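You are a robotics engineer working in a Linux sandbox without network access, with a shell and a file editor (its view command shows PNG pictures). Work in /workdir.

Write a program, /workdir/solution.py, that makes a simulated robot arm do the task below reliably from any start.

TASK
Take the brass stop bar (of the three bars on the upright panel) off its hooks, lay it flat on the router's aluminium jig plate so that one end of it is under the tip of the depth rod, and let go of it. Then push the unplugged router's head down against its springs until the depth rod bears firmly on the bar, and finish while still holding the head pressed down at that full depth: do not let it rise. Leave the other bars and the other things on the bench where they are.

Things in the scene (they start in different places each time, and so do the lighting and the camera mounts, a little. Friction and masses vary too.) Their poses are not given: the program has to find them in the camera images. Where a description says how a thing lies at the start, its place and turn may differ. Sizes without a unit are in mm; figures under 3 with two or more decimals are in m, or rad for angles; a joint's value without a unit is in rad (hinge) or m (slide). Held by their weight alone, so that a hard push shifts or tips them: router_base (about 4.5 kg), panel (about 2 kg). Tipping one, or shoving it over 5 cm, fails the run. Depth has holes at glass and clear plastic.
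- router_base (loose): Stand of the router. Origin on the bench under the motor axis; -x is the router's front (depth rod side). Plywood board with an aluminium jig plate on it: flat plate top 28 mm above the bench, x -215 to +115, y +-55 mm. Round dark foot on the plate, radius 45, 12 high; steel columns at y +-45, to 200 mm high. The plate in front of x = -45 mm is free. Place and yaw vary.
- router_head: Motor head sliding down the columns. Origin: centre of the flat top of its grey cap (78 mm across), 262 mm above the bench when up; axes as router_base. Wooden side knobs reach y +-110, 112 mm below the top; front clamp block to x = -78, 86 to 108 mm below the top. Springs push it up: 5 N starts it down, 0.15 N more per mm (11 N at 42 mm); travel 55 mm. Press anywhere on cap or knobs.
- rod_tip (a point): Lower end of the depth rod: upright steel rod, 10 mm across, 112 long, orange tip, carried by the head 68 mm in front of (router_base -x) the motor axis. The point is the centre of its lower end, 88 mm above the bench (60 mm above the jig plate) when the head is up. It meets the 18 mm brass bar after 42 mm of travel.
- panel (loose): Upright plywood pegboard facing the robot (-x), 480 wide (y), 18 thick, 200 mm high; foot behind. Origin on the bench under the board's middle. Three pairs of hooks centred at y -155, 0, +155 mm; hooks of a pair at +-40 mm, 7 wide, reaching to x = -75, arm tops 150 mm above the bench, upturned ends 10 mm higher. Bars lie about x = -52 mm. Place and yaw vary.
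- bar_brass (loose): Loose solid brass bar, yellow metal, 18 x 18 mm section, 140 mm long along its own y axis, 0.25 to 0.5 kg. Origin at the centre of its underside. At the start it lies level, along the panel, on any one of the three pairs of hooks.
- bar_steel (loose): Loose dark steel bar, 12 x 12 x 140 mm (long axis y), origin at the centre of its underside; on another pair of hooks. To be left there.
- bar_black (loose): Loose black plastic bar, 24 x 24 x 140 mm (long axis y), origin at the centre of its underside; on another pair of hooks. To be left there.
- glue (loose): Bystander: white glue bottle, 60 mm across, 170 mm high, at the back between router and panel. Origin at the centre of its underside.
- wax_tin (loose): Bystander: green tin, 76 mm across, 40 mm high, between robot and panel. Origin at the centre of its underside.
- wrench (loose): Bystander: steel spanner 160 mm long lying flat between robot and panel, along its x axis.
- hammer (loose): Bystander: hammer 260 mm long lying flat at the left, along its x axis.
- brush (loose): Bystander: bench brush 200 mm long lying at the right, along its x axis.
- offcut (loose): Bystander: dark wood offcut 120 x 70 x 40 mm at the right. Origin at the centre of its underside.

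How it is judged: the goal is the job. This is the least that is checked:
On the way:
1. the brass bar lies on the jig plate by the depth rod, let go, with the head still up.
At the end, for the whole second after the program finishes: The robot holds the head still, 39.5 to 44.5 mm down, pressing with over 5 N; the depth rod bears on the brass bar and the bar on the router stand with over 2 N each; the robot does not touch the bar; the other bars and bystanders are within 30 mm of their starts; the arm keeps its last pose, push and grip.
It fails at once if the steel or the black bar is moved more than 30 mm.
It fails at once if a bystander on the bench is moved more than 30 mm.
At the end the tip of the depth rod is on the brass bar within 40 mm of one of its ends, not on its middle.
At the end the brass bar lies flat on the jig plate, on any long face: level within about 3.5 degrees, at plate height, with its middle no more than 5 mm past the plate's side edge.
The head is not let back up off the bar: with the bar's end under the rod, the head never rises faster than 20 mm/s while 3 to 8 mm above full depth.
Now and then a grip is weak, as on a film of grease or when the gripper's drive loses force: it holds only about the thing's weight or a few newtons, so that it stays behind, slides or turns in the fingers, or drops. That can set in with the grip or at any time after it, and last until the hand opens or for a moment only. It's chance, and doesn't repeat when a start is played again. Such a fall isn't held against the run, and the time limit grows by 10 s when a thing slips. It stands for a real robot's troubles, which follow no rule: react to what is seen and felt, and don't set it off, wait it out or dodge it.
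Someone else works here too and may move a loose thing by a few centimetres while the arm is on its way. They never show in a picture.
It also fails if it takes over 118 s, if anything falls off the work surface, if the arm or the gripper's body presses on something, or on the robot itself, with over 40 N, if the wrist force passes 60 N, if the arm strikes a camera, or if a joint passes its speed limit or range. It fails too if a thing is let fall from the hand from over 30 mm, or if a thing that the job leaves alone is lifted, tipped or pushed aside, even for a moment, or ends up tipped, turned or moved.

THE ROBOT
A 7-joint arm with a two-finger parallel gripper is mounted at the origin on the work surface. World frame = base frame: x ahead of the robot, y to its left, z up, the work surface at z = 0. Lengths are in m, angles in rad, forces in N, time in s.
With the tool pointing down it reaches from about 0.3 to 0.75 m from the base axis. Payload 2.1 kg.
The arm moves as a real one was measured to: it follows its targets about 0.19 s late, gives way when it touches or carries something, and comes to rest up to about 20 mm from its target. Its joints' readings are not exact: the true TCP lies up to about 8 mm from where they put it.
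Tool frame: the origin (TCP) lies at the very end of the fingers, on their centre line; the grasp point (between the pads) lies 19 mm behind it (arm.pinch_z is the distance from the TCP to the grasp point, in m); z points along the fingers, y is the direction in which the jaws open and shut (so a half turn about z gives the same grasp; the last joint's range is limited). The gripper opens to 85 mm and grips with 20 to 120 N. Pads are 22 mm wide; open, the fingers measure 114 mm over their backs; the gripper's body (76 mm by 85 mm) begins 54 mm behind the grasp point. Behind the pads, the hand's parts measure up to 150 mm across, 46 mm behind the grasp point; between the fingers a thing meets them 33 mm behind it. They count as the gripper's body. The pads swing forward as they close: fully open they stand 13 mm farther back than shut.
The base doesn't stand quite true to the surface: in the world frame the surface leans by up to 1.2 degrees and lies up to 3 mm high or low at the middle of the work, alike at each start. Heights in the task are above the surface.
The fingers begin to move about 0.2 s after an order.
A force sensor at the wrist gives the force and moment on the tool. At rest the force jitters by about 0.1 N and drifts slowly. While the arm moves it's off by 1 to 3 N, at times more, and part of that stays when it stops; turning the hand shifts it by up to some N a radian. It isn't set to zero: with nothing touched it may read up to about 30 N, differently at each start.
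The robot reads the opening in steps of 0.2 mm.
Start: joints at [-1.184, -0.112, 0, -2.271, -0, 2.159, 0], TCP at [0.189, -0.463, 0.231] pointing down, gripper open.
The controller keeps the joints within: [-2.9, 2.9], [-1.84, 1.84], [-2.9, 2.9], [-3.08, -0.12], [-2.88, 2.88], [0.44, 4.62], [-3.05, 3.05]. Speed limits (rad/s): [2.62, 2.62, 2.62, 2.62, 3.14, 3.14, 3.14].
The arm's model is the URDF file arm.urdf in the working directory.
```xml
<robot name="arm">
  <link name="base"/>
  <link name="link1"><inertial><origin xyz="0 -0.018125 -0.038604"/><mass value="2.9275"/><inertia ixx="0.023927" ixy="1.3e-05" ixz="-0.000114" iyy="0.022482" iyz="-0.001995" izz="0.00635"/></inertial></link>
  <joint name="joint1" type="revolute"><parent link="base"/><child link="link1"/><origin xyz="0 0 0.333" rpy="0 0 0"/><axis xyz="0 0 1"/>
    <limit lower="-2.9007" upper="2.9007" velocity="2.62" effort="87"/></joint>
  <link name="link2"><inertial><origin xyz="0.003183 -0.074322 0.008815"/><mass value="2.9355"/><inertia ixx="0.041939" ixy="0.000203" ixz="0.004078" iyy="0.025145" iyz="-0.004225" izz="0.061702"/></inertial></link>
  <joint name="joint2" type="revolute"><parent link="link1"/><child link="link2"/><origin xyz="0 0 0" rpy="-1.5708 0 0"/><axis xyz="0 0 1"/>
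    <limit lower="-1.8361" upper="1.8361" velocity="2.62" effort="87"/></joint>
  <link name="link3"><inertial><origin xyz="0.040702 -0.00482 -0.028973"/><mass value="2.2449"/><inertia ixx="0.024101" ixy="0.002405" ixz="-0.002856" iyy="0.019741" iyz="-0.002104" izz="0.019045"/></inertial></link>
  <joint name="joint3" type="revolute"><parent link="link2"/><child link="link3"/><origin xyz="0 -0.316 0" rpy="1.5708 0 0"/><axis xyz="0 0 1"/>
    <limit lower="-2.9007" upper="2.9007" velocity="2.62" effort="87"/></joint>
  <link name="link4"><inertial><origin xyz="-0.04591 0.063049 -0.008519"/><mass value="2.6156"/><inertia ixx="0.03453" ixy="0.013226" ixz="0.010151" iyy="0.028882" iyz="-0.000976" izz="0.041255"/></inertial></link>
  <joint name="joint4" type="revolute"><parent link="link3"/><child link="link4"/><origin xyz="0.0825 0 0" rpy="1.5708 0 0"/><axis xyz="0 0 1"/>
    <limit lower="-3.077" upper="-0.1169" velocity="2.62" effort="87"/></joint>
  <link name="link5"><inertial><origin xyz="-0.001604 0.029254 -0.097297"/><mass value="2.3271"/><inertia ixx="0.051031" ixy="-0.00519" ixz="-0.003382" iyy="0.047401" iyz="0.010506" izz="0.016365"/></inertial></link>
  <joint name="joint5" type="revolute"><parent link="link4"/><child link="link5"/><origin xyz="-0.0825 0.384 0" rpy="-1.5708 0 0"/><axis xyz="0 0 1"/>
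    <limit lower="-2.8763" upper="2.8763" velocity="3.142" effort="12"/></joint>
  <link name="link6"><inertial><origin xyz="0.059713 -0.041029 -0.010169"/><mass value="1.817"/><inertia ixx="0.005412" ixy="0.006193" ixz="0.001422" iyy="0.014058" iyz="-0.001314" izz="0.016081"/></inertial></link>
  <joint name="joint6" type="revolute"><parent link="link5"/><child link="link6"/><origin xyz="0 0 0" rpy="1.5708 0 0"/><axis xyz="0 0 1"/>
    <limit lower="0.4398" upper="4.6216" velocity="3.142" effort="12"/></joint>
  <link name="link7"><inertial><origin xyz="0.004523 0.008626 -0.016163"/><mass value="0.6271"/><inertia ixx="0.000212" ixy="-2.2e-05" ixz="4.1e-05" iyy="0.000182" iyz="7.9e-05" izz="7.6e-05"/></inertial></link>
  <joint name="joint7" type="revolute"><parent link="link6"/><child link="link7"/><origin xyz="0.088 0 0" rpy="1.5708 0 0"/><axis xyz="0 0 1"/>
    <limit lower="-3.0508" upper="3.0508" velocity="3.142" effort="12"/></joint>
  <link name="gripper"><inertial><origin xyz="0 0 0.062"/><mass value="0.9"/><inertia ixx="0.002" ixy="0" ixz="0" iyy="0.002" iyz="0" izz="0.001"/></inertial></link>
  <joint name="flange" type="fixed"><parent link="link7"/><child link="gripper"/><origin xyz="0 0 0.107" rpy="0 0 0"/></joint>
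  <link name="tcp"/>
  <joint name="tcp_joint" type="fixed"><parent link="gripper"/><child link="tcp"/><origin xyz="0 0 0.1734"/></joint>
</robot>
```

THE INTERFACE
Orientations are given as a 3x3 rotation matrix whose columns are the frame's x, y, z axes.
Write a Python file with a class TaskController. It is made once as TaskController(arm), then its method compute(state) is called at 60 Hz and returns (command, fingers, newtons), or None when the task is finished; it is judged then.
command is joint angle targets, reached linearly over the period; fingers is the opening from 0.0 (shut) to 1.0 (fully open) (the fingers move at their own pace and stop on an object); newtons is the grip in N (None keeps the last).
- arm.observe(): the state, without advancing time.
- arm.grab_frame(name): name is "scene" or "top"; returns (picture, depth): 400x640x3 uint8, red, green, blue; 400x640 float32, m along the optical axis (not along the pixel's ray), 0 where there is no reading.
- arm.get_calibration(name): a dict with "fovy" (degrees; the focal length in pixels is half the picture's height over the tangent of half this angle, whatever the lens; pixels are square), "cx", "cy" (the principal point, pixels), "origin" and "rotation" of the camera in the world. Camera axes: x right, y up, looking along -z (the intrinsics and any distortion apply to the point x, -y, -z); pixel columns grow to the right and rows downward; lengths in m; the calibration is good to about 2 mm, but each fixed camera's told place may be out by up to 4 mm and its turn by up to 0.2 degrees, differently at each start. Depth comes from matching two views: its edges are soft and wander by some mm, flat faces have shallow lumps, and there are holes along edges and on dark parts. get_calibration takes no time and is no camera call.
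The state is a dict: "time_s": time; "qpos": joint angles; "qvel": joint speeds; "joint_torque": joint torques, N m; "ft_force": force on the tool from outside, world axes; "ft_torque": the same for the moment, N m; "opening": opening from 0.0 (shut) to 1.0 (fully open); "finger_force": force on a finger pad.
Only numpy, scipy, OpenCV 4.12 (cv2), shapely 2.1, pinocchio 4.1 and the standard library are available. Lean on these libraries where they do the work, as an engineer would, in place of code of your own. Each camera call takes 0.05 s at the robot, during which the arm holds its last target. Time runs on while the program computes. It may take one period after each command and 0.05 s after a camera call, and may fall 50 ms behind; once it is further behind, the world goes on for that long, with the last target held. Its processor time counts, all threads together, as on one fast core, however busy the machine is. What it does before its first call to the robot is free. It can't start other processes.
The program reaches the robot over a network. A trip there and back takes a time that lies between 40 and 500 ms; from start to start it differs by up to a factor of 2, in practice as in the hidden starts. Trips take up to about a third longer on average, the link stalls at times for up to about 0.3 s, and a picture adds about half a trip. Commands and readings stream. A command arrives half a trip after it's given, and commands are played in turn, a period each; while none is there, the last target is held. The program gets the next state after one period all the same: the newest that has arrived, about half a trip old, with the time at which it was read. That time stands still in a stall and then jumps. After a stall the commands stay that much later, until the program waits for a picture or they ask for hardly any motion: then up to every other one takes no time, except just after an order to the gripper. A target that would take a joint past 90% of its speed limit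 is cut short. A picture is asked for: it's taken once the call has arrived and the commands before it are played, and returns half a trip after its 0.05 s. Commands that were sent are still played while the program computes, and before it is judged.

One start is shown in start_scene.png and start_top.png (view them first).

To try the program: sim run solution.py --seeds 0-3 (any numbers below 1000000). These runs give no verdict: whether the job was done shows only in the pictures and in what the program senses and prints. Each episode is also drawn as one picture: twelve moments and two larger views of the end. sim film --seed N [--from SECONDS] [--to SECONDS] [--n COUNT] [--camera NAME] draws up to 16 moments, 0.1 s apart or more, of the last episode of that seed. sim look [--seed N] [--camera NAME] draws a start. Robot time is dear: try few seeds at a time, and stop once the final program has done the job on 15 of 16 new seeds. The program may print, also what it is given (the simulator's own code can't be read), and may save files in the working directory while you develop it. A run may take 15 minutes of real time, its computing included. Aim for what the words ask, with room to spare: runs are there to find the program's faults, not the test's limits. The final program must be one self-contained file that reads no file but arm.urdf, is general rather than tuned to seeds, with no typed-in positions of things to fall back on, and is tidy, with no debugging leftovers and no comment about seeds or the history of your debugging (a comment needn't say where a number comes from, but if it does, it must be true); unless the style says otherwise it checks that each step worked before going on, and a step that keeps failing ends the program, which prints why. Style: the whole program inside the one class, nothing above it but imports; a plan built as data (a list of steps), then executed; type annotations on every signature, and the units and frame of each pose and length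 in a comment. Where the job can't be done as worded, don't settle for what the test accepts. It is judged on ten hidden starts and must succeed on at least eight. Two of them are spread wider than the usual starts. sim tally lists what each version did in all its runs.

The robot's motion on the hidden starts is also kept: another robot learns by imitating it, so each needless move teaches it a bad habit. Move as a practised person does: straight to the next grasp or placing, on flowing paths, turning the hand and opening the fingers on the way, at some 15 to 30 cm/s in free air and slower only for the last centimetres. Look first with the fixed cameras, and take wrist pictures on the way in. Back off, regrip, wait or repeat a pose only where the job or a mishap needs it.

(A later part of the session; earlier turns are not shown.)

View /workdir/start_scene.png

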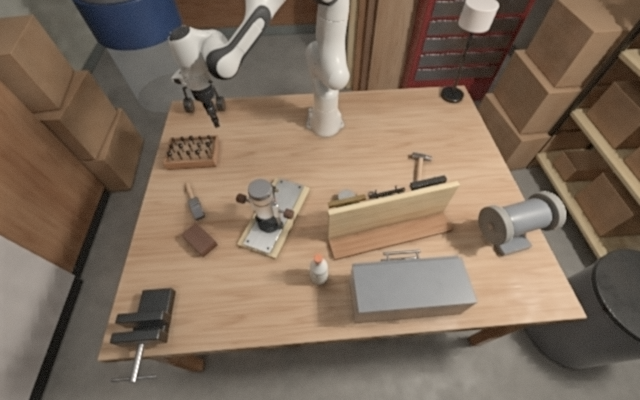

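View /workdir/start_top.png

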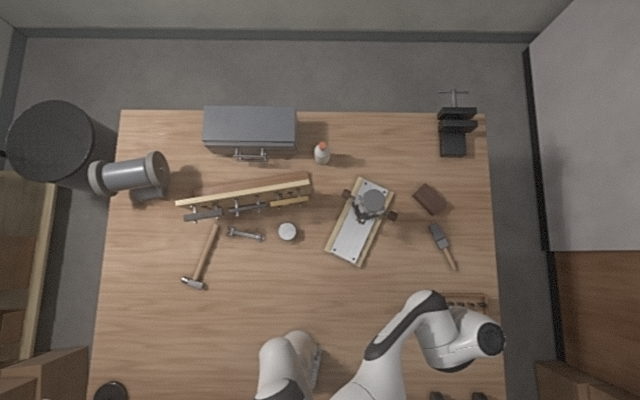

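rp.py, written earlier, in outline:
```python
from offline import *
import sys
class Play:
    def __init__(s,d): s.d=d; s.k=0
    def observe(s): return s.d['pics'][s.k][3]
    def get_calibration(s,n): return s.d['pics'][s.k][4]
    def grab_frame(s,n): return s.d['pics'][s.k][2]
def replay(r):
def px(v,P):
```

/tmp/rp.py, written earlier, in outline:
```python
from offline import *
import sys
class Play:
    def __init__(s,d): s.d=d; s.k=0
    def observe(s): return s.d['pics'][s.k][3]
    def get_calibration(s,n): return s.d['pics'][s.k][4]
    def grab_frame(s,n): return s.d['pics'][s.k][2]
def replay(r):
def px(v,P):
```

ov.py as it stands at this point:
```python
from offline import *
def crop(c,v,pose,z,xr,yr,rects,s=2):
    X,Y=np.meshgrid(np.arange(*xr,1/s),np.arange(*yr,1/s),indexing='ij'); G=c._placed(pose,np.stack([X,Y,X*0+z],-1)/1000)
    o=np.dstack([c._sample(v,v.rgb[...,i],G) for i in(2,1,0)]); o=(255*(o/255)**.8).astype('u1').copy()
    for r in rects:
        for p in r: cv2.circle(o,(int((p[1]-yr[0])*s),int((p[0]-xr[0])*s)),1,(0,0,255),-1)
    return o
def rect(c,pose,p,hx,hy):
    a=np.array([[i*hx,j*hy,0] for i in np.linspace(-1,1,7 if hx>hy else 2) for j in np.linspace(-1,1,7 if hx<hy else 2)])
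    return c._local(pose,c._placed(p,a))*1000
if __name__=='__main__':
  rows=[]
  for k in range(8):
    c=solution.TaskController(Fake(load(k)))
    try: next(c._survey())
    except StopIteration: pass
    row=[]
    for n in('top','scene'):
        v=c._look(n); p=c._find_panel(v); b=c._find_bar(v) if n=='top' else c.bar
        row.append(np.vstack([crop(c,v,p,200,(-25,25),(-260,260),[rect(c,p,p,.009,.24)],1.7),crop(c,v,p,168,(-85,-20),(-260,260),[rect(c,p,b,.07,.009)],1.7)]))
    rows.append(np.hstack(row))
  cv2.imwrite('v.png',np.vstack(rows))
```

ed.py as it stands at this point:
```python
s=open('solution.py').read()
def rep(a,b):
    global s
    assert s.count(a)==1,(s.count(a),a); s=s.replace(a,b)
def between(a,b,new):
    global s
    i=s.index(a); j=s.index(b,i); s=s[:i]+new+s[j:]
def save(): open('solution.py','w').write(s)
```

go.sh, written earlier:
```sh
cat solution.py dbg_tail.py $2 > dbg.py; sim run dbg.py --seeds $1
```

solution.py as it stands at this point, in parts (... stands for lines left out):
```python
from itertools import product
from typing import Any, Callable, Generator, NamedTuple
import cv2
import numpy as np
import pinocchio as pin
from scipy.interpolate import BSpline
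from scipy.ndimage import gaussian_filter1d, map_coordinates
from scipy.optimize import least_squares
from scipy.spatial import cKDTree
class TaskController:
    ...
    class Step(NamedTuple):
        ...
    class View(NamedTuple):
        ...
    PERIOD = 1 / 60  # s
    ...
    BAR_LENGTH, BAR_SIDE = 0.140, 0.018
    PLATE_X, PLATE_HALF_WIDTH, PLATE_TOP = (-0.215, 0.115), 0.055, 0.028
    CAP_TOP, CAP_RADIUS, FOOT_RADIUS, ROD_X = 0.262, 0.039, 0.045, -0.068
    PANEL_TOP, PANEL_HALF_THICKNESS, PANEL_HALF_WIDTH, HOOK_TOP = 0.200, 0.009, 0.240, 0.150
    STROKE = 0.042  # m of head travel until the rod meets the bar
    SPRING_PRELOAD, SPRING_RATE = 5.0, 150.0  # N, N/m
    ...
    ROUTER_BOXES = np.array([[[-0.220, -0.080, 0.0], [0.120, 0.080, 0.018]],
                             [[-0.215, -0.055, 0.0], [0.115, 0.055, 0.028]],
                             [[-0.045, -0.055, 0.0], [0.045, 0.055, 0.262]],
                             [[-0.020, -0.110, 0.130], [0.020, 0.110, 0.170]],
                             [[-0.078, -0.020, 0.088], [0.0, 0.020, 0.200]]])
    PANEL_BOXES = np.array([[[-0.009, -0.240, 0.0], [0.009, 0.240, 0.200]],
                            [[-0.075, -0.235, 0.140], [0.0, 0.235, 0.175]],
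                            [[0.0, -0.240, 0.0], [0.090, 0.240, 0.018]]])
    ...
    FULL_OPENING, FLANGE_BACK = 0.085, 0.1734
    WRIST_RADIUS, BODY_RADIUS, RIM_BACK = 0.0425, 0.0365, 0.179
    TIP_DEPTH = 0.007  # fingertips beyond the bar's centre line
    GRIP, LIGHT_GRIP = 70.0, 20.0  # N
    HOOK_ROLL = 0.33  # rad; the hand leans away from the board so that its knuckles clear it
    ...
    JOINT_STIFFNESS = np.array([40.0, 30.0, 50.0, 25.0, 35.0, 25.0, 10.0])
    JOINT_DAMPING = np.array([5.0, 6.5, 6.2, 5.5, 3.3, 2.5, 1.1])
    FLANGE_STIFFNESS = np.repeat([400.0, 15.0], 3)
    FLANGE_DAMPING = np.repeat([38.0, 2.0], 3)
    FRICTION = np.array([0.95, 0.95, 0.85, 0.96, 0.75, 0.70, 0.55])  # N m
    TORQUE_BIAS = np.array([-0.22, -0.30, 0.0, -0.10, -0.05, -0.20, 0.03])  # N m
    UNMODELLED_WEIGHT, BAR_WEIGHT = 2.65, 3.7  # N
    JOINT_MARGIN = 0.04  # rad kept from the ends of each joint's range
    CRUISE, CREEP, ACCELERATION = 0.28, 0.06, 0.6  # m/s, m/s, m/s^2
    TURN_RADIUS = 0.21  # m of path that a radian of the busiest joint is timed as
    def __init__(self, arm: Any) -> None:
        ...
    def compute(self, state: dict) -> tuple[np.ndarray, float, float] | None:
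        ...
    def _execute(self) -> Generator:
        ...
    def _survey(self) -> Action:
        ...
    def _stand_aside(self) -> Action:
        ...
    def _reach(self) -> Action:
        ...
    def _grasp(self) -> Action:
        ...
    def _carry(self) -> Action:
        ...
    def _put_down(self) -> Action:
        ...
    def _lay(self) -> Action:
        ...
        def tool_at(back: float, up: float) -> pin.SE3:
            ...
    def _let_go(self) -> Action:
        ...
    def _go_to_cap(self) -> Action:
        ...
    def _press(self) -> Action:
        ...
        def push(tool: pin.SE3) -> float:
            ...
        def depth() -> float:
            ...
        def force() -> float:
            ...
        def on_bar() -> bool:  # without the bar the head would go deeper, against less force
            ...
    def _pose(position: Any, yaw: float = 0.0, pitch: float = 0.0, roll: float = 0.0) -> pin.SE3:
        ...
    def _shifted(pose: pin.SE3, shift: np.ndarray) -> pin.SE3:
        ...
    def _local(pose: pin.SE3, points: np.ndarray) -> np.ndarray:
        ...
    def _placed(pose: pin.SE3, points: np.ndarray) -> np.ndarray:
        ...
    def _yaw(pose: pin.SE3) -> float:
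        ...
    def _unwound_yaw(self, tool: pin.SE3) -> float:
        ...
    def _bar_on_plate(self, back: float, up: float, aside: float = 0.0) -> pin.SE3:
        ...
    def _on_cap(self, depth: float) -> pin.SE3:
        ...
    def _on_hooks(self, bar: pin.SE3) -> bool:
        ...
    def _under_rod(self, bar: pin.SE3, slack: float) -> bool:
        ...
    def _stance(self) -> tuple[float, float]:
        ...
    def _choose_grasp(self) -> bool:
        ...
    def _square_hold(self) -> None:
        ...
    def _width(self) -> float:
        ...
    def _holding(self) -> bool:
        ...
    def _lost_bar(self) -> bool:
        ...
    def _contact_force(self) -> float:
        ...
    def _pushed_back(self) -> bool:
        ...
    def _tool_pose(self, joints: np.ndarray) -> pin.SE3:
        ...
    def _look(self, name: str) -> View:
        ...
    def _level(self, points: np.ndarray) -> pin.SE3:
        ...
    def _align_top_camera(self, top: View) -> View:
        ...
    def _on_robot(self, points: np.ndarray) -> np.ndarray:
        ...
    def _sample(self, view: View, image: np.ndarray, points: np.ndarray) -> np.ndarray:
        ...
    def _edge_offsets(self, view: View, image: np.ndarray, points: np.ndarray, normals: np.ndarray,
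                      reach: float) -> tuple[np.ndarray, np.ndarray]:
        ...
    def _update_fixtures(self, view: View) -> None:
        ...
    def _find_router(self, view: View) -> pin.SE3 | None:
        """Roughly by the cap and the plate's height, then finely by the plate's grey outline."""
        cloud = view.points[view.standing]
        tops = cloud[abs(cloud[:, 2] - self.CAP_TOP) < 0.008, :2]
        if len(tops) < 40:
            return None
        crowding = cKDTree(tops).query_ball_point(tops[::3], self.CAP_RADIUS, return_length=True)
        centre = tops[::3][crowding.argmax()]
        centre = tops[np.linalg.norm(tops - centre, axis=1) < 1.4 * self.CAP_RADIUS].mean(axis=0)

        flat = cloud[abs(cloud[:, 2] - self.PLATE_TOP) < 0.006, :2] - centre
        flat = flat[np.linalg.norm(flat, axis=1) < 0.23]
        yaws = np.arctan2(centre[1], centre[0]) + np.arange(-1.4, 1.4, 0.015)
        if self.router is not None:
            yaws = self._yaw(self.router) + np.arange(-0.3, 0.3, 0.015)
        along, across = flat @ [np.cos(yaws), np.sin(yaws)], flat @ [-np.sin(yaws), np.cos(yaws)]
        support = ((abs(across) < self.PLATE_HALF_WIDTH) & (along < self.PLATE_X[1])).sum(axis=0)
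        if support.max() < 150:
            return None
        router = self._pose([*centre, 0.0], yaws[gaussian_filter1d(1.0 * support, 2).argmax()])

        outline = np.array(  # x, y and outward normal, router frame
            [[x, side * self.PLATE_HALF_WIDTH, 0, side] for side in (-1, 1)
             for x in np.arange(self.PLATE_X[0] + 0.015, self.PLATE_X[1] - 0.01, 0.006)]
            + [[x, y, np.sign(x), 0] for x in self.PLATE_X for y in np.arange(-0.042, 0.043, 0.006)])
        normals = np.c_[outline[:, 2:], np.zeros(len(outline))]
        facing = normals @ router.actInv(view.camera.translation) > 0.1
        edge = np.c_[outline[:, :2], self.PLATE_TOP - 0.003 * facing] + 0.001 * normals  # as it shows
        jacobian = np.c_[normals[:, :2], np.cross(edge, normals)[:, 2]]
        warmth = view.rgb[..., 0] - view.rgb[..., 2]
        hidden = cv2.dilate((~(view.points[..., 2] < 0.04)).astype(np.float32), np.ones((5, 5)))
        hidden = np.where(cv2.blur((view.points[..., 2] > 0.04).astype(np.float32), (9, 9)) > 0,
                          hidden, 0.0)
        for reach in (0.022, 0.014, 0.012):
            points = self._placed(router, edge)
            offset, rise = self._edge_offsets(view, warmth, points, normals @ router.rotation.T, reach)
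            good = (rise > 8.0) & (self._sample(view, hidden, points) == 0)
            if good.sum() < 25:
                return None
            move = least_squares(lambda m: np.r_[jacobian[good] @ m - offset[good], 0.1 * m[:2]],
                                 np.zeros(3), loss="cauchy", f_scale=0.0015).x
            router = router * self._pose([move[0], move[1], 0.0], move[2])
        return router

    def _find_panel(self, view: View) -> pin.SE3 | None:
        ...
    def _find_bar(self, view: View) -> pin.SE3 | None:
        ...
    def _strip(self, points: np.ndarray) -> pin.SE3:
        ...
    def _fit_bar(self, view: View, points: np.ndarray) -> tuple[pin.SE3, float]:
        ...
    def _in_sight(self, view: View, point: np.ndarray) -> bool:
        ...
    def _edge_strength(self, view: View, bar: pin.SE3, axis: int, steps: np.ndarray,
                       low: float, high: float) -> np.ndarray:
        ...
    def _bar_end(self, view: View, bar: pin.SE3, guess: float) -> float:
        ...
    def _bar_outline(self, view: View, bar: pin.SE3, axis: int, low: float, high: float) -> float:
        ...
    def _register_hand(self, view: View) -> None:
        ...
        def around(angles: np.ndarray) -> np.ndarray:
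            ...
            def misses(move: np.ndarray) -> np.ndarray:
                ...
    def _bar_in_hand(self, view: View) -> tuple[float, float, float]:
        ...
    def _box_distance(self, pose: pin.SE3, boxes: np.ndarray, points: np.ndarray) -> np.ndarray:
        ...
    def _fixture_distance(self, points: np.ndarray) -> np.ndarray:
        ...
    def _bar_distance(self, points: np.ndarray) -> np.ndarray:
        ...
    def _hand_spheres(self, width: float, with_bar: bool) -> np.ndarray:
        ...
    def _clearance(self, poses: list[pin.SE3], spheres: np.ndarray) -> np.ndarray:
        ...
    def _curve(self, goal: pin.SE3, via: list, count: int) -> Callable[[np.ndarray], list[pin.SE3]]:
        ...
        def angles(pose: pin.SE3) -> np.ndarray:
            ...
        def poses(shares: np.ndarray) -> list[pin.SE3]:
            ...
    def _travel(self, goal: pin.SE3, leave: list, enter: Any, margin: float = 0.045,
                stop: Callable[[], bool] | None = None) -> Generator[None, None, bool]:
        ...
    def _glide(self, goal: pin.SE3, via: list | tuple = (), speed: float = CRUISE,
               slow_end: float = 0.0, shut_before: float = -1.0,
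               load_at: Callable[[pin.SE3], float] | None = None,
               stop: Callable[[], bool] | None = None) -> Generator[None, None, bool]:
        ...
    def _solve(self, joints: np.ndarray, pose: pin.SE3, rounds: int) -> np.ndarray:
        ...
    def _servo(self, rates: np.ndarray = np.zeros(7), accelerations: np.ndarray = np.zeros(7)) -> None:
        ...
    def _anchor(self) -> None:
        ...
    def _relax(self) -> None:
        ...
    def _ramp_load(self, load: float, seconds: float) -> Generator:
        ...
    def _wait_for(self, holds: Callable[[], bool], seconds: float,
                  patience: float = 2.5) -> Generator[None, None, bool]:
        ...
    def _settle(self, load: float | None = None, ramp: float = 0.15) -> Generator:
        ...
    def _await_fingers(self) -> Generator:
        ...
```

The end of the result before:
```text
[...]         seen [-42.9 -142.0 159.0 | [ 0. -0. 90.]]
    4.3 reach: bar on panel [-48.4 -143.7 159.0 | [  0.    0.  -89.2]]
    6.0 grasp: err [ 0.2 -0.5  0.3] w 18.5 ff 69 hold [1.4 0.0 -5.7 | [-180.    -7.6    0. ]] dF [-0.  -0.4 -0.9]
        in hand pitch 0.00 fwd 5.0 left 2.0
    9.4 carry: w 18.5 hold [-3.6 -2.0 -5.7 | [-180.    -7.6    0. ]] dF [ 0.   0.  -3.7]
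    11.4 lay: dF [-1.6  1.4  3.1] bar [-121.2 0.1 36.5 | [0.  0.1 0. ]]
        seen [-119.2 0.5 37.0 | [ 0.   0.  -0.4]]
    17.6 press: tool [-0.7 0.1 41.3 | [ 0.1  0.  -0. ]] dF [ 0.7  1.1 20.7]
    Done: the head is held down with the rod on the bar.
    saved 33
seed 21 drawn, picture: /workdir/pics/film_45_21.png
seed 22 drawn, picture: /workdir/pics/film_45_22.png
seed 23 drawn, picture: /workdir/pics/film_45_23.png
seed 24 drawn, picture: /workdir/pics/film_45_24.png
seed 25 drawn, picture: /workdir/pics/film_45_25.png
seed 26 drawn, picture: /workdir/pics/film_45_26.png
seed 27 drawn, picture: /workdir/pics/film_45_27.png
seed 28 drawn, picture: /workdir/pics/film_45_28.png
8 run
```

```bash
cd /workdir; python3 - <<'E'
from rp import *
from ov import crop
ims=[]
for k,n,c,v,d in replay(31):
    r=c._find_router(v); print(k,n,f(r))
    w=v._replace(rgb=cv2.applyColorMap(np.clip((v.rgb[...,0]-v.rgb[...,2])*3+20,0,255).astype('u1'),cv2.COLORMAP_TURBO)[...,::-1].astype('f4'))
    R=[np.array([[x,y] for x in(-215,115) for y in range(-55,56,22)])]
    ims.append(np.vstack([crop(c,a,r,28,(-250,170),(-100,100),R,1.5) for a in(v,w)]))
cv2.imwrite('v.png',np.hstack(ims))
E
```

View /workdir/v.png

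```text
0 scene   506.1  -376.1    0.0 -31.73
1 top   506.1  -376.1    0.0 -31.59
2 scene   505.5  -375.7    0.0 -31.81
3 scene   513.3  -380.4    0.0 -31.66
4 scene   512.8  -379.8    0.0 -31.94
5 scene   513.9  -380.6    0.0 -31.85
```

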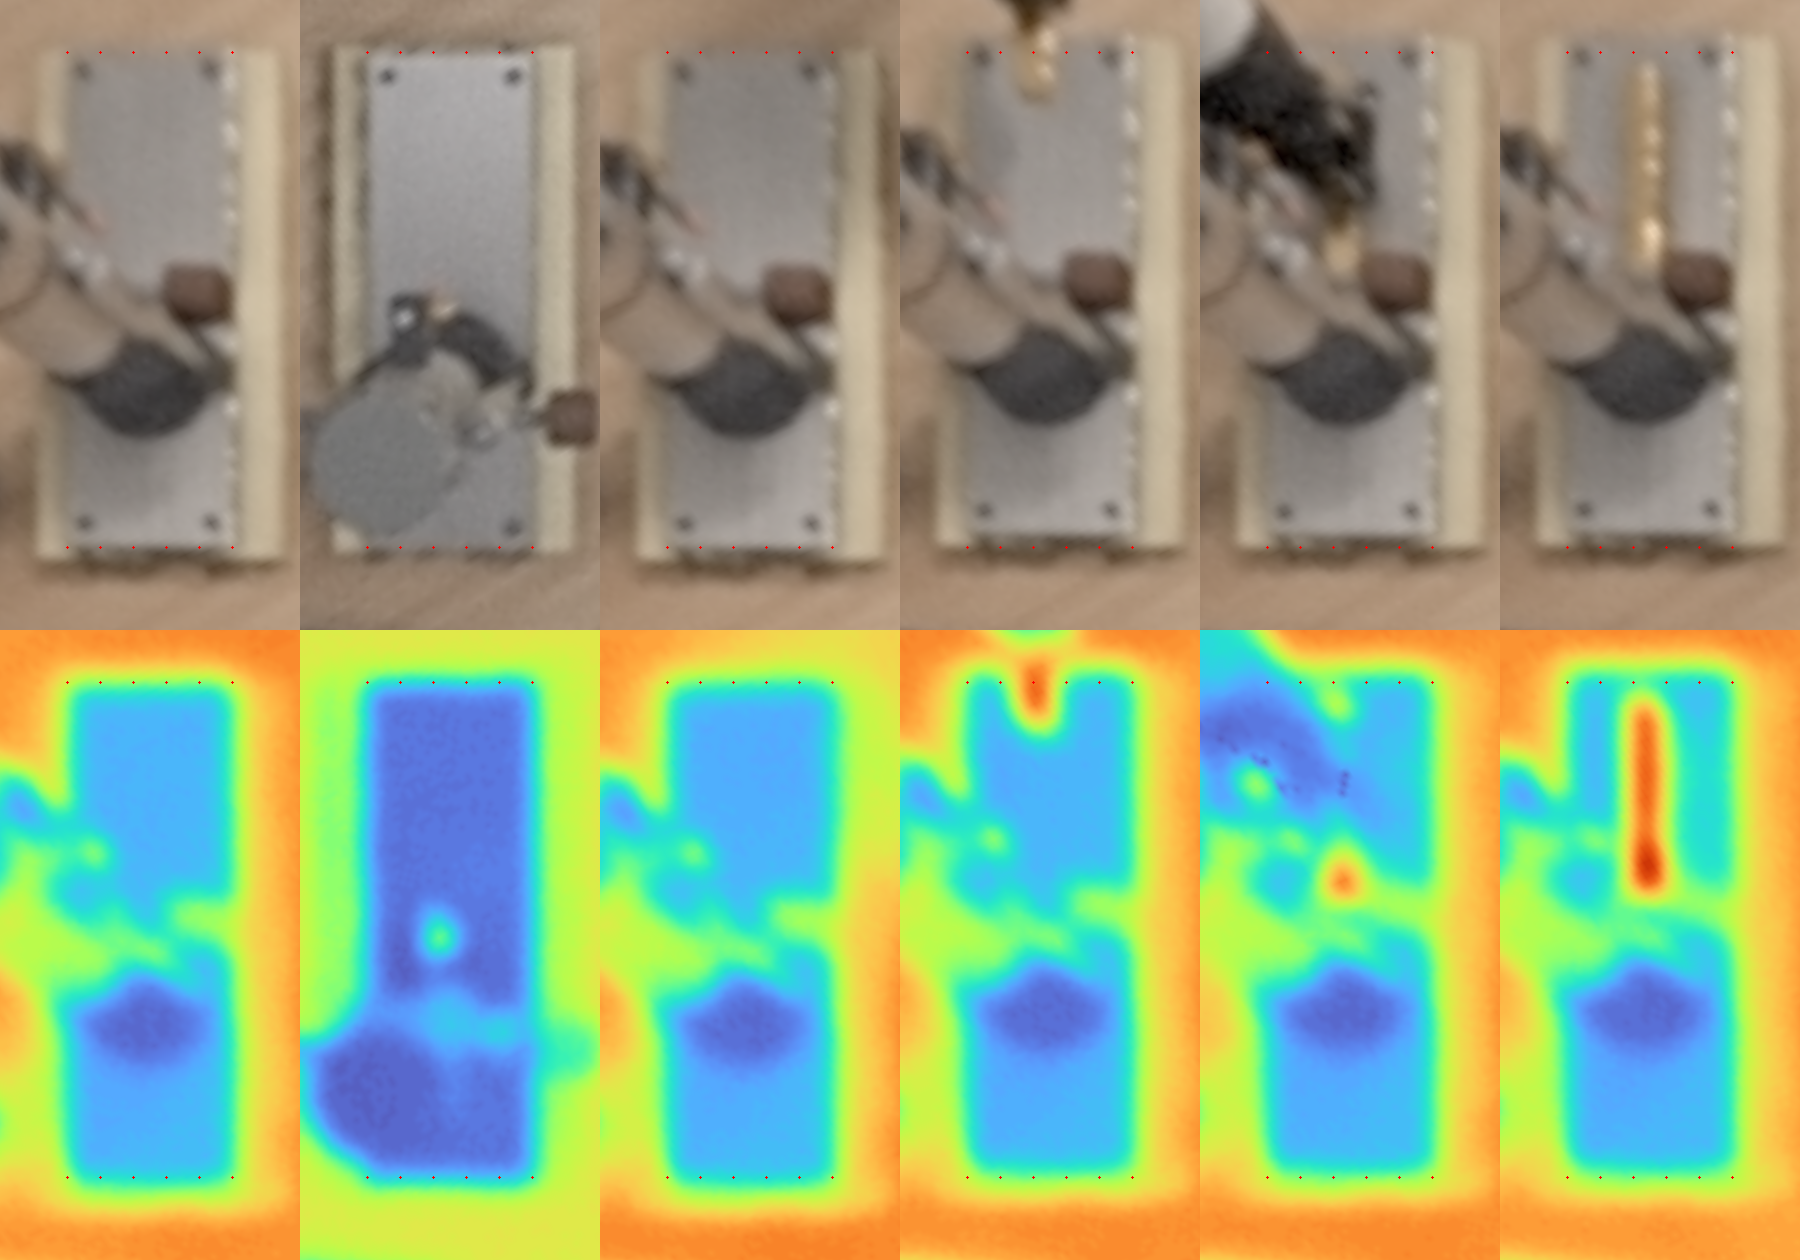

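```bash
cd /workdir; python3 - <<'E'
from ed import *
rep('''            + [[x, y, np.sign(x), 0] for x in self.PLATE_X for y in np.arange(-0.042, 0.043, 0.006)])''','''            + [[self.PLATE_X[0], y, -1, 0] for y in np.arange(-0.044, 0.045, 0.004)])''')
rep('''  # x, y and outward normal, router frame''','''  # x, y and outward normal, router frame; shadows spoil the back edge''')
save()
E
python3 - <<'E'
from rp import *
for r in list(range(10,16))+list(range(28,36)):
  o=[]
  for k,n,c,v,d in replay(r):
    if n=='scene' and k<6:
        cl=v.points[v.standing]; l=c._local(c.router,cl); t=l[(abs(l[:,2]-.262)<.008)&(np.hypot(l[:,0],l[:,1])<.055)]
        e=c.router.actInv(v.camera.translation)[:2]; e/=np.linalg.norm(e); m=t[:,:2].mean(0)
        o.append(np.array([m@e,m@[-e[1],e[0]],c.router.translation[0]])*1000)
  print(r,*o)
E
```

```text
10 [  6.6   3.  466.2] [  5.    2.  465.2] [  3.9   2.2 466.7] [  1.4   2.9 468.2] [  7.8   0.8 466.1]
11 [  2.7   1.4 586.5] [  3.3   0.9 586.2] [  2.4   3.  586.7] [  3.3   2.3 586.6] [  7.4   0.8 585.9]
12 [  5.7  -0.6 523.9] [  6.7  -1.2 523.8] [  6.8  -0.5 524.3] [  4.1  -0.7 509.7] [  6.   -0.8 505.7]
13 [  9.3   0.  627.4] [  9.    0.3 627. ] [  8.5   0.1 627.3] [  9.5   1.  627.1]
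14 [  5.3   1.2 620.7] [  4.2   1.8 620.9] [  4.4   0.  620.7] [  0.9   1.8 623.7] [  8.4   0.  620.8]
15 [  6.2  -1.  620.5] [  4.3  -0.6 620.5] [  5.5   1.1 603.9] [  5.1   1.  604.6] [  9.7  -0.8 602.8]
28 [  5.9   3.6 582.6] [  4.6   3.3 582.4] [  4.6   3.2 582.8] [  5.5   4.3 581.7] [  8.3   2.7 581.6]
29 [  4.7   0.1 629. ] [  6.   -0.2 628.1] [  4.4   1.8 598.9] [  3.6   2.1 599.5] [  9.4  -1.4 597.3]
30 [  5.7  -0.5 561. ] [  7.6  -1.6 560.3] [  6.4  -0.4 581.9] [  5.8  -0.6 581.7] [ 11.1  -0.9 581.3]
31 [  6.2   1.1 505.2] [  7.9   1.  504.7] [  6.4   2.4 506.1] [  8.9  -0.  504.9] [ 13.3   0.5 504.5]
32 [  5.6   0.4 482. ] [  5.5   0.8 482.4] [  5.1   0.1 482.7] [  3.9   3.8 485.1] [  9.   -1.3 482.1]
33 [  4.5   3.  558.4] [  5.1   1.6 558.4] [  3.9   1.9 558.5] [  3.8   0.9 558.2] [  8.    0.  557.6]
34 [  6.5   1.  492.8] [  5.6  -0.8 493.1] [  6.    0.4 493.3] [  7.7  -0.2 492.9] [ 11.7  -0.8 492. ]
35 [  5.3   0.8 595.4] [  4.4   2.2 595.7] [  2.3   2.  571.3] [  3.    1.3 571. ] [  9.5   1.5 568.9]
```

```bash
cd /workdir && wc -l solution.py && sed -n 1,520p solution.py
```

```bash
cd /workdir && sed -n 520,1100p solution.py
```

```bash
cd /workdir && cat go.sh dbg_tail.py inj.py rp.py rp2.py ed.py; ls data
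```

```text
1116 solution.py
from itertools import product
from typing import Any, Callable, Generator, NamedTuple

import cv2
import numpy as np
import pinocchio as pin
from scipy.interpolate import BSpline
from scipy.ndimage import gaussian_filter1d, map_coordinates
from scipy.optimize import least_squares
from scipy.spatial import cKDTree


class TaskController:
    """Lays the brass bar under the router's depth rod, then presses the head down onto it.

    Units are m, rad, s, N and kg throughout. Poses (pin.SE3) and points are in the BENCH frame
    unless a comment names another. The bench frame is the world frame levelled to the surface as
    the scene camera sees it (z = 0 on the surface). The hand is measured by that camera too, so
    errors of its calibration and of the joint readings cancel.

    Other frames: ROUTER and PANEL as in the task; TOOL at the TCP, z along the fingers, y across
    the jaws; BAR at the brass bar's centre, x along it toward the end meant for the rod, z up.
    """

    Action = Generator[None, None, str | None]  # yields once per period; returns a fault or None

    class Step(NamedTuple):
        name: str
        action: Callable[[], Generator]
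        tries: int  # failures that end the program
        fallback: str  # the step to go on from when this one fails
        fallback_holding: str | None = None  # the same, if the bar is then still in the hand
        moves_bar: bool = False  # left out while the bar already lies under the rod

    class View(NamedTuple):
        rgb: np.ndarray  # H x W x 3, float
        points: np.ndarray  # H x W x 3, bench frame; NaN without depth
        camera: pin.SE3  # bench frame
        focal: float  # pixels
        centre: np.ndarray  # principal point (column, row), pixels
        standing: np.ndarray  # H x W: shows a thing on the bench, other than the robot
        yellow: np.ndarray  # H x W: how yellow, where the bench's wood is 1
        yellower: np.ndarray  # H x W: by how much more than in this camera's first picture

    PERIOD = 1 / 60  # s

    # Things: lengths in m, in each thing's own frame.
    BAR_LENGTH, BAR_SIDE = 0.140, 0.018
    PLATE_X, PLATE_HALF_WIDTH, PLATE_TOP = (-0.215, 0.115), 0.055, 0.028
    CAP_TOP, CAP_RADIUS, FOOT_RADIUS, ROD_X = 0.262, 0.039, 0.045, -0.068
    PANEL_TOP, PANEL_HALF_THICKNESS, PANEL_HALF_WIDTH, HOOK_TOP = 0.200, 0.009, 0.240, 0.150
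    STROKE = 0.042  # m of head travel until the rod meets the bar
    SPRING_PRELOAD, SPRING_RATE = 5.0, 150.0  # N, N/m
    # Boxes to keep clear of, as (low corner, high corner): m, router frame and panel frame.
    ROUTER_BOXES = np.array([[[-0.220, -0.080, 0.0], [0.120, 0.080, 0.018]],
                             [[-0.215, -0.055, 0.0], [0.115, 0.055, 0.028]],
                             [[-0.045, -0.055, 0.0], [0.045, 0.055, 0.262]],
                             [[-0.020, -0.110, 0.130], [0.020, 0.110, 0.170]],
                             [[-0.078, -0.020, 0.088], [0.0, 0.020, 0.200]]])
    PANEL_BOXES = np.array([[[-0.009, -0.240, 0.0], [0.009, 0.240, 0.200]],
                            [[-0.075, -0.235, 0.140], [0.0, 0.235, 0.175]],
                            [[0.0, -0.240, 0.0], [0.090, 0.240, 0.018]]])

    # Hand: lengths in m, tool frame.
    FULL_OPENING, FLANGE_BACK = 0.085, 0.1734
    WRIST_RADIUS, BODY_RADIUS, RIM_BACK = 0.0425, 0.0365, 0.179
    TIP_DEPTH = 0.007  # fingertips beyond the bar's centre line
    GRIP, LIGHT_GRIP = 70.0, 20.0  # N
    HOOK_ROLL = 0.33  # rad; the hand leans away from the board so that its knuckles clear it

    # The arm's servo, fitted to recorded motion: springs and dampers at the joints (N m/rad,
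    # N m s/rad) and at the flange (N/m and N m/rad, likewise per speed), and what resists them.
    JOINT_STIFFNESS = np.array([40.0, 30.0, 50.0, 25.0, 35.0, 25.0, 10.0])
    JOINT_DAMPING = np.array([5.0, 6.5, 6.2, 5.5, 3.3, 2.5, 1.1])
    FLANGE_STIFFNESS = np.repeat([400.0, 15.0], 3)
    FLANGE_DAMPING = np.repeat([38.0, 2.0], 3)
    FRICTION = np.array([0.95, 0.95, 0.85, 0.96, 0.75, 0.70, 0.55])  # N m
    TORQUE_BIAS = np.array([-0.22, -0.30, 0.0, -0.10, -0.05, -0.20, 0.03])  # N m
    UNMODELLED_WEIGHT, BAR_WEIGHT = 2.65, 3.7  # N
    JOINT_MARGIN = 0.04  # rad kept from the ends of each joint's range

    CRUISE, CREEP, ACCELERATION = 0.28, 0.06, 0.6  # m/s, m/s, m/s^2
    TURN_RADIUS = 0.21  # m of path that a radian of the busiest joint is timed as

    def __init__(self, arm: Any) -> None:
        cv2.setNumThreads(1)
        self.model = pin.buildModelFromUrdf("arm.urdf")
        self.data = self.model.createData()
        self.tcp_id = self.model.getFrameId("tcp")
        self.flange_id = self.model.getFrameId("gripper")
        self.plan = [
            self.Step("survey", self._survey, 6, "stand aside"),
            self.Step("reach", self._reach, 4, "survey", moves_bar=True),
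            self.Step("grasp", self._grasp, 5, "reach", moves_bar=True),
            self.Step("carry", self._carry, 5, "survey", "put down", moves_bar=True),
            self.Step("lay", self._lay, 6, "survey", "lay", moves_bar=True),
            self.Step("let go", self._let_go, 2, "let go", moves_bar=True),
            self.Step("go to cap", self._go_to_cap, 3, "stand aside"),
            self.Step("press", self._press, 3, "stand aside"),
        ]
        self.detours = [  # only reached as fallbacks; each leads back to the survey
            self.Step("stand aside", self._stand_aside, 2, "survey"),
            self.Step("put down", self._put_down, 2, "put down"),
        ]

        self.arm = arm
        self.state = arm.observe()
        self.joints = np.array(self.state["qpos"])  # rad; where the arm is meant to be
        self.command = self.joints.copy()  # rad; servo target that holds it there
        self.slide = np.zeros(7)  # -1..1: the way each joint last worked against its friction
        self.load = 0.0  # N pulling the hand down (a push on something is negative)
        self.opening = self.FULL_OPENING  # m, as ordered
        self.grip = self.GRIP

        self.levelling: dict[str, pin.SE3] = {}  # per camera: bench frame from its world frame
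        self.first_yellow: dict[str, np.ndarray] = {}  # per camera
        self.base = pin.SE3.Identity()  # the arm's base, shifted to put the TCP where it is seen
        self.scene_camera = pin.SE3.Identity()
        self.router: pin.SE3 | None = None
        self.panel: pin.SE3 | None = None
        self.bar: pin.SE3 | None = None
        self.clutter: cKDTree | None = None  # the bystanders
        self.hold = pin.SE3.Identity()  # the tool, bar frame
        self.span = self.FULL_OPENING  # m; the opening with which to go over the bar
        self.laid = False  # the bar lies under the rod, let go
        self.untouched = True  # the hand has not been at the bar since it was last seen
        self.asides = 0  # times in a row that the arm has stood aside
        self.lag = 0.5  # s from a command until its effect can be read
        self.free_force = np.zeros(3)  # wrist reading with an empty hand, world axes
        self.runner = self._execute()

    def compute(self, state: dict) -> tuple[np.ndarray, float, float] | None:
        self.state = state
        try:
            next(self.runner)
        except StopIteration:
            return None
        return self.command, self.opening / self.FULL_OPENING, self.grip

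    def _execute(self) -> Generator:
        """Runs the plan, going to a step's fallback when it fails."""
        steps = {step.name: step for step in self.plan + self.detours}
        order = [step.name for step in self.plan]
        following = dict(zip(order, order[1:] + [None]))
        failures = dict.fromkeys(steps, 0)
        name = order[0]
        while name is not None:
            step = steps[name]
            fault = None if step.moves_bar and self.laid else (yield from step.action())
            if fault is None:
                name = following.get(name, order[0])
                continue
            failures[name] += 1
            print(f"{self.state['time_s']:.1f} s, {name}: {fault}")
            if failures[name] >= step.tries:
                print(f"Giving up: '{name}' failed {step.tries} times.")
                return
            name = (self._holding() and step.fallback_holding) or step.fallback
        print("Done: the head is held down with the rod on the bar.")

    # ------------------------------------------------------------------ steps

    def _survey(self) -> Action:
        """Finds router, panel and bar with both cameras."""
        first = self.bar is None
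        if not first:
            yield from self._settle(load=0.0)
        scene = self._look("scene")
        asked = self.state["time_s"]
        top = self._look("top")
        self.lag = float(np.clip(self.state["time_s"] - asked, 0.2, 0.7))  # about one round trip
        self._update_fixtures(scene)
        if self.router is None or self.panel is None:
            return "the router or the panel is not in view"
        if first:
            top = self._align_top_camera(top)
        bar = self._find_bar(top)
        bar = self._find_bar(scene) if bar is None else bar
        if bar is None:
            return "the brass bar is not in view"
        self.bar, self.laid, self.untouched, self.asides = bar, self._under_rod(bar, 0.0), True, 0
        cloud = np.vstack([view.points[view.standing] for view in (scene, top)])
        cloud = cloud[cloud[:, 2] > 0.010][::2]
        self.clutter = cKDTree(cloud[(self._fixture_distance(cloud) > 0.015)
                                     & (self._bar_distance(cloud) > 0.015)])
        return None

    def _stand_aside(self) -> Action:
        """Swings the arm out of the cameras' way: first across the bench, then farther."""
        if self.router is None or self.panel is None:
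            yield from self._settle()
            return None
        x, y, _ = self._tool_pose(self.joints).translation
        bearing = np.arctan2(y, x)
        self.asides += 1
        if self.asides == 1:
            bearing += 0.8 if bearing < -0.1 else -0.8
        else:
            bearing = 1.2 if bearing > 0.0 else -1.2
        goal = self._pose([0.36 * np.cos(bearing), 0.36 * np.sin(bearing), 0.28], bearing, 0.0, np.pi)
        yield from self._travel(goal, [[0, 0, 0.04]], np.zeros(3))
        return None

    def _reach(self) -> Action:
        """Brings the open hand just short of the bar, and looks again from there."""
        if not self._choose_grasp():
            return "there is no room to grasp the bar"
        grasp = self.bar * self.hold
        back = -grasp.rotation[:, 2]
        self.opening = self.span
        yield from self._travel(self._shifted(grasp, 0.06 * back), [[0, 0, 0.03]], 0.05 * back)

        view = self._look("scene")
        self._register_hand(view)
        self.free_force = np.array(self.state["ft_force"])
        panel = self.panel
        self._update_fixtures(view)
        hooked = self._on_hooks(self.bar)
        with_panel = self.panel * panel.actInv(self.bar)
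        if hooked and np.linalg.norm(with_panel.translation - self.bar.translation) > 0.007:
            self.bar = with_panel
        seen = self._find_bar(view)
        if seen is None:  # a finger may hide part of it; on the bench, panel or router all of it
            there = np.sum(self._bar_distance(view.points[view.standing & (view.yellow > 1.1)]) < 0.003) > 30
            return None if there or (self.untouched and not hooked) else "the bar is not where it was"
        along, across, up = self.bar.actInv(seen.translation)
        if self.untouched and np.hypot(across, up) < 0.012 and abs(along) < 0.018:  # still there: the two views agree
            self.bar = self.bar * self._pose([along / 2 if hooked else 0.0, 0.0, 0.0])
            return None
        self.bar = seen
        if np.linalg.norm([along, across, up]) > 0.05 or not self._choose_grasp():
            return "the bar has moved too far for this approach"
        return None

    def _grasp(self) -> Action:
        """Goes down over the bar and closes the fingers on it."""
        grasp = self.bar * self.hold
        back = -grasp.rotation[:, 2]
        self.opening, self.grip, self.untouched = self.span, self.GRIP, False
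        clear = yield from self._glide(grasp, [grasp.translation + 0.04 * back] * 2, slow_end=0.02,
                                       shut_before=0.15, stop=lambda: self._contact_force() > 9.0)
        fault = "the hand met something on its way to the bar"
        if clear:
            if self._on_hooks(self.bar):  # ready to give way upward as the bar rolls on its hooks
                self.slide[:], self.load = 0.0, 0.5 * self.BAR_WEIGHT
                self._servo()
            yield from self._await_fingers()
            width, force = self._width(), self.state["finger_force"]
            if 0.013 < width < 0.029 and force > 0.3 * self.GRIP:
                self.hold = self.bar.actInv(self._tool_pose(self.state["qpos"]))
                self._square_hold()
                return None
            fault = f"the fingers closed to {1000 * width:.0f} mm with {force:.0f} N"
        self.opening = self.span
        yield from self._settle(load=0.0)
        self._relax()
        yield from self._await_fingers()
        yield from self._glide(self._shifted(self._tool_pose(self.joints), 0.06 * back))
        return fault

    def _carry(self) -> Action:
        """Takes the bar to the front of the router, and looks at router, hand and bar."""
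        self.load = self.BAR_WEIGHT
        # Waiting a little to the camera's side keeps the bar out from behind the router's head.
        side = np.sign(self.router.actInv(self.scene_camera.translation)[1])
        targets = [self._bar_on_plate(0.065, 0.085, side * aside) * self.hold
                   for aside in (0.04, 0.02, 0.0)]
        gaps = self._clearance(targets, self._hand_spheres(self.BAR_SIDE, True))
        target = targets[np.minimum(gaps, 0.035).argmax()]
        # The panel tips forward easily: the bar goes straight up, then straight out, clear of it.
        out, up = -self.panel.rotation[:, 0], np.array([0.0, 0.0, 1.0])
        if self._on_hooks(self.bar):
            leave = [0.016 * up, 0.034 * up, 0.034 * up + 0.04 * out, 0.030 * up + 0.10 * out]
        else:
            leave = [-0.05 * self._tool_pose(self.joints).rotation[:, 2]]
            if self._box_distance(self.panel, self.PANEL_BOXES, self.bar.translation[None])[0] < 0.12:
                leave.append(0.07 * up + 0.10 * out)
        yield from self._travel(target, leave, self.router.rotation @ np.array([-0.015, 0.0, 0.025]),
                                margin=0.08, stop=self._lost_bar)
        view = self._look("scene") if self._holding() else None
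        if not self._holding():
            return "the bar slipped out of the fingers"
        self._register_hand(view)
        self._update_fixtures(view)
        self._square_hold()
        self.free_force = self.state["ft_force"] + [0.0, 0.0, self.BAR_WEIGHT]
        pitch, forward, left = self._bar_in_hand(view)
        lean, offset = self._stance()
        spare = 0.007 + 0.04 * lean - offset - self.hold.translation[0]  # m the hand may go nearer
        if abs(pitch) > 0.25 or -forward > spare + 0.009:
            return "the bar has turned or slid in the fingers"
        correction = np.array([max(forward, -spare), np.clip(left, -0.005, 0.005), 0.0])
        self.hold = self._shifted(self.hold, -correction)
        return None

    def _put_down(self) -> Action:
        """Presses a badly held bar flat on the plate, short of the rod, to be taken anew."""
        goal = self._bar_on_plate(0.035, -0.002) * self.hold
        self.grip = self.LIGHT_GRIP  # so that the bar can swivel between the pads
        yield from self._glide(goal, [goal.translation + [0, 0, 0.06]] * 2, slow_end=0.06)
        yield from self._settle(load=0.0, ramp=0.05)
        fault = yield from self._let_go()
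        if fault is None:
            self.laid = False
            yield from self._stand_aside()
        return fault

    def _lay(self) -> Action:
        """Slides the bar in under the rod, just above the plate, and sets it down."""
        def tool_at(back: float, up: float) -> pin.SE3:
            return self._bar_on_plate(back, up) * self.hold

        start = self._tool_pose(self.joints).translation
        via = [tool_at(0.040, 0.007).translation, tool_at(0.002, 0.006).translation]
        if start[2] < via[0][2] + 0.02:  # already down: just lift it over to its place
            via[0] = start + self.router.rotation @ np.array([-0.008, 0.0, 0.012])
        self.load = self.BAR_WEIGHT
        arrived = yield from self._glide(tool_at(0.0, -0.002), via, slow_end=0.025,
                                         stop=self._lost_bar)
        if arrived:
            yield from self._ramp_load(0.0, 0.1)
            self._update_fixtures(self._look("scene"))
        else:
            yield from self._settle(load=0.0)
        self._relax()
        if self._lost_bar():
            self.opening = self.span
            yield from self._await_fingers()
            yield from self._glide(self._shifted(self._tool_pose(self.joints), np.array([0, 0, 0.05])))
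            return "the bar slipped out of the fingers"
        nose = self.bar.act(np.array([0.05, 0.0, 0.0]))  # the spot meant for the rod
        along, across, up = self._bar_on_plate(0.0, 0.0).actInv(nose) - [0.05, 0.0, 0.0]
        if -0.007 < along < 0.008 and abs(across) < 0.0035 and up < 0.009:
            return None
        if up > 0.005 and along < 0.005:  # the plate carries it, so it hangs lower than was thought
            self.hold = self._shifted(self.hold, np.array([0.0, 0.0, up]))
        if along < -0.007 and abs(across) < 0.0035 and self._pushed_back():
            return None  # it is longer in front than was thought, and lies against the foot
        return f"the bar came down {1000 * along:.0f} mm along and {1000 * across:.0f} mm across from its place"

    def _let_go(self) -> Action:
        self._relax()
        self.opening = 0.042
        yield from self._await_fingers()
        self.laid = self._width() > 0.030
        return None if self.laid else "the fingers did not open"

    def _go_to_cap(self) -> Action:
        """Rises past the rod to just above the cap, shutting the fingers, and looks again."""
        goal = self._on_cap(-0.028)
        x, y, z = self.router.actInv(self._tool_pose(self.joints).translation)
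        from_bar = z < 0.1  # otherwise it comes from a survey, which has checked the bar
        if from_bar:
            via = [self.router.act(np.array(point)) for point in
                   ([x - 0.008, y, 0.13], [x - 0.005, y, 0.335], [-0.005, 0.0, 0.335])]
            yield from self._glide(goal, via, shut_before=1.2)
        else:
            self.opening = 0.0
            yield from self._travel(goal, [[0, 0, 0.04]], [0, 0, 0.03])
        view = self._look("scene")
        self._register_hand(view)
        self._update_fixtures(view)
        self.free_force = np.array(self.state["ft_force"])
        seen = self._find_bar(view) if from_bar else None
        if seen is not None and not self._under_rod(seen, 0.006):
            return "the bar does not lie under the rod"
        return None

    def _press(self) -> Action:
        """Pushes the head down until the rod bears on the bar, and stays there."""
        bearing = 9.0  # N wanted between rod and bar
        spring = self.SPRING_PRELOAD + self.SPRING_RATE * self.STROKE
        untouched = self._on_cap(0.0).translation[2]

        def push(tool: pin.SE3) -> float:
            return -np.interp(untouched - tool.translation[2], [-0.002, 0.003, self.STROKE],
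                              [0.0, self.SPRING_PRELOAD, spring])

        def depth() -> float:
            return untouched - self._tool_pose(self.state["qpos"]).translation[2]

        def force() -> float:
            return self.state["ft_force"][2] - self.free_force[2]

        def on_bar() -> bool:  # without the bar the head would go deeper, against less force
            return abs(depth() - self.STROKE) < 0.007 and force() > spring + 0.55 * bearing

        yield from self._glide(self._on_cap(self.STROKE), [self._on_cap(-0.015).translation] * 2,
                               speed=0.05, load_at=push,
                               stop=lambda: self._contact_force() > 35.0)
        yield from self._ramp_load(-(spring + bearing), 0.5)
        if (yield from self._wait_for(on_bar, 0.35)):
            return None
        fault = f"the head stood {1000 * depth():.0f} mm down under {force():.0f} N: not on the bar"
        yield from self._ramp_load(-spring, 1.5)
        yield from self._glide(self._on_cap(0.025), speed=0.008, load_at=push)
        yield from self._glide(self._on_cap(-0.03), speed=self.CREEP, load_at=push)
        return fault

    # ------------------------------------------------------------------ poses and grasps

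    @staticmethod
    def _pose(position: Any, yaw: float = 0.0, pitch: float = 0.0, roll: float = 0.0) -> pin.SE3:
        return pin.SE3(pin.rpy.rpyToMatrix(roll, pitch, yaw), np.array(position, dtype=float))

    @staticmethod
    def _shifted(pose: pin.SE3, shift: np.ndarray) -> pin.SE3:
        return pin.SE3(pose.rotation, pose.translation + shift)

    @staticmethod
    def _local(pose: pin.SE3, points: np.ndarray) -> np.ndarray:
        """Bench points in the frame of the pose."""
        return (points - pose.translation) @ pose.rotation

    @staticmethod
    def _placed(pose: pin.SE3, points: np.ndarray) -> np.ndarray:
        """Points given in the frame of the pose, in the bench frame."""
        return points @ pose.rotation.T + pose.translation

    @staticmethod
    def _yaw(pose: pin.SE3) -> float:
        return float(np.arctan2(pose.rotation[1, 0], pose.rotation[0, 0]))

    def _unwound_yaw(self, tool: pin.SE3) -> float:
        """The tool's yaw within half a turn of its bearing from the base, as the last joint needs."""
        bearing = np.arctan2(tool.translation[1], tool.translation[0])
        return float(bearing + (self._yaw(tool) - bearing + np.pi) % (2 * np.pi) - np.pi)

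    def _bar_on_plate(self, back: float, up: float, aside: float = 0.0) -> pin.SE3:
        """The bar with its end at the router's foot, but moved back, up and aside by so many m."""
        x = -self.FOOT_RADIUS - 0.006 - self.BAR_LENGTH / 2
        return self.router * self._pose([x - back, aside, self.PLATE_TOP + self.BAR_SIDE / 2 + up])

    def _on_cap(self, depth: float) -> pin.SE3:
        """The shut hand holding the head so many m down; it leans when the router is far off."""
        lean = float(np.clip(3.0 * (np.hypot(*self.router.translation[:2]) - 0.68), 0.0, 0.35))
        edge = 0.011 * np.sin(lean)  # m that the fingertips' low edge lies below the TCP
        return self.router * self._pose([0, 0, self.CAP_TOP + edge - depth], 0.0, -lean, np.pi)

    def _on_hooks(self, bar: pin.SE3) -> bool:
        return bool(bar.translation[2] > self.HOOK_TOP - 0.02)

    def _under_rod(self, bar: pin.SE3, slack: float) -> bool:
        """Whether the bar lies flat with one end well under the rod; slack in m."""
        height = self.PLATE_TOP + self.BAR_SIDE / 2
        along, across, up = abs(bar.actInv(self.router.act(np.array([self.ROD_X, 0.0, height]))))
        from_end = self.BAR_LENGTH / 2 - along
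        return bool(0.006 - slack < from_end < 0.034 + slack and across < 0.006 + slack
                    and up < 0.005 + slack and abs(self.router.actInv(bar.translation)[1]) < 0.04)

    def _stance(self) -> tuple[float, float]:
        """How far the hand leans back (rad) and grips behind the bar's middle (m).

        One or the other keeps it off the router's clamp block. Leaning is better for the grip,
        but close to the base the arm cannot fold that far.
        """
        room = float(np.clip((np.hypot(*self.router.translation[:2]) - 0.48) / 0.08, 0.0, 1.0))
        return 0.14 * room, 0.013 * (1.0 - room)

    def _choose_grasp(self) -> bool:
        """Sets the hold, and which end of the bar goes first; False if no grasp has room."""
        lean, offset = self._stance()
        hooked = self._on_hooks(self.bar)
        present_yaw = self._unwound_yaw(self._tool_pose(self.joints))
        best, choice = np.inf, None
        for bar in (self.bar, self.bar * self._pose([0, 0, 0], np.pi)):
            if hooked:
                side = np.sign(bar.rotation[:, 1] @ self.panel.rotation[:, 0])
                # Aimed a little toward the board, the jaws push the panel the way it cannot tip.
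                options, aside = [(side * self.HOOK_ROLL, 0.0, 0.044)], side * 0.003
            else:  # roll in rad; distance behind the bar's middle and opening in m
                options = product((0.0, 0.25, -0.25, 0.5, -0.5), (0.0, 0.025, 0.048), (0.052, 0.038))
                aside = 0.0
            for roll, behind, span in options:
                depth = self.TIP_DEPTH + (0.003 if hooked else 0.0015 - 0.010 * abs(roll))
                hold = (self._pose([-offset - behind, aside, 0], roll=roll)
                        * self._pose([0, 0, 0], 0.0, -lean, np.pi) * self._pose([0, 0, depth]))
                grasp = bar * hold
                yaw = self._unwound_yaw(grasp)
                turning = abs(yaw - present_yaw) + abs(yaw - self._yaw(self.router))
                cost = 0.05 * turning + 2.0 * abs(roll) + 12.0 * behind - 10.0 * span
                if cost > best or (roll != 0.0 and span > 0.05):
                    continue
                if not hooked:
                    way_in = [grasp * self._pose([0, 0, -back]) for back in (0.005, 0.03, 0.07)]
                    gap = self._clearance(way_in, self._hand_spheres(span, False)).min()
                    if gap < -0.006:
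                        continue
                    cost += 120.0 * max(0.008 - gap, 0.0)
                joints = self.joints.copy()
                joints[0] = np.arctan2(grasp.translation[1], grasp.translation[0])
                joints[4], joints[6] = 0.0, joints[0] - yaw
                joints = self._solve(joints, grasp, 15)
                miss = pin.log6(self._tool_pose(joints).actInv(grasp)).vector
                cost += 5.0 * np.linalg.norm(miss) + 10.0 * max(abs(joints[6]) - 2.7, 0.0)
                if cost < best:
                    best, choice = cost, (bar, hold, span)
        if choice is not None:
            self.bar, self.hold, self.span = choice
        return choice is not None

    def _square_hold(self) -> None:
        """The jaws centre the bar, turn it parallel to the pads and mostly roll it flat to them."""
        bar = self.hold.inverse()  # tool frame
        roll, pitch, _ = pin.rpy.matrixToRpy(np.diag([1.0, -1.0, -1.0]) @ bar.rotation)
        sideways = bar.rotation[:, 1]
        centre = bar.translation - sideways * bar.translation[1] / sideways[1]
        if self._width() < self.BAR_SIDE + 0.0025:
            centre[2] += 0.012 * abs(np.sin(roll))  # it rolls a little toward the fingertips
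            roll = 0.0
        self.hold = self._pose(centre, 0.0, -pitch, np.pi + roll).inverse()

    # ------------------------------------------------------------------ sensing

    def _width(self) -> float:
        return self.state["opening"] * self.FULL_OPENING

    def _holding(self) -> bool:
        return self.opening == 0.0 and self._width() > 0.008
```

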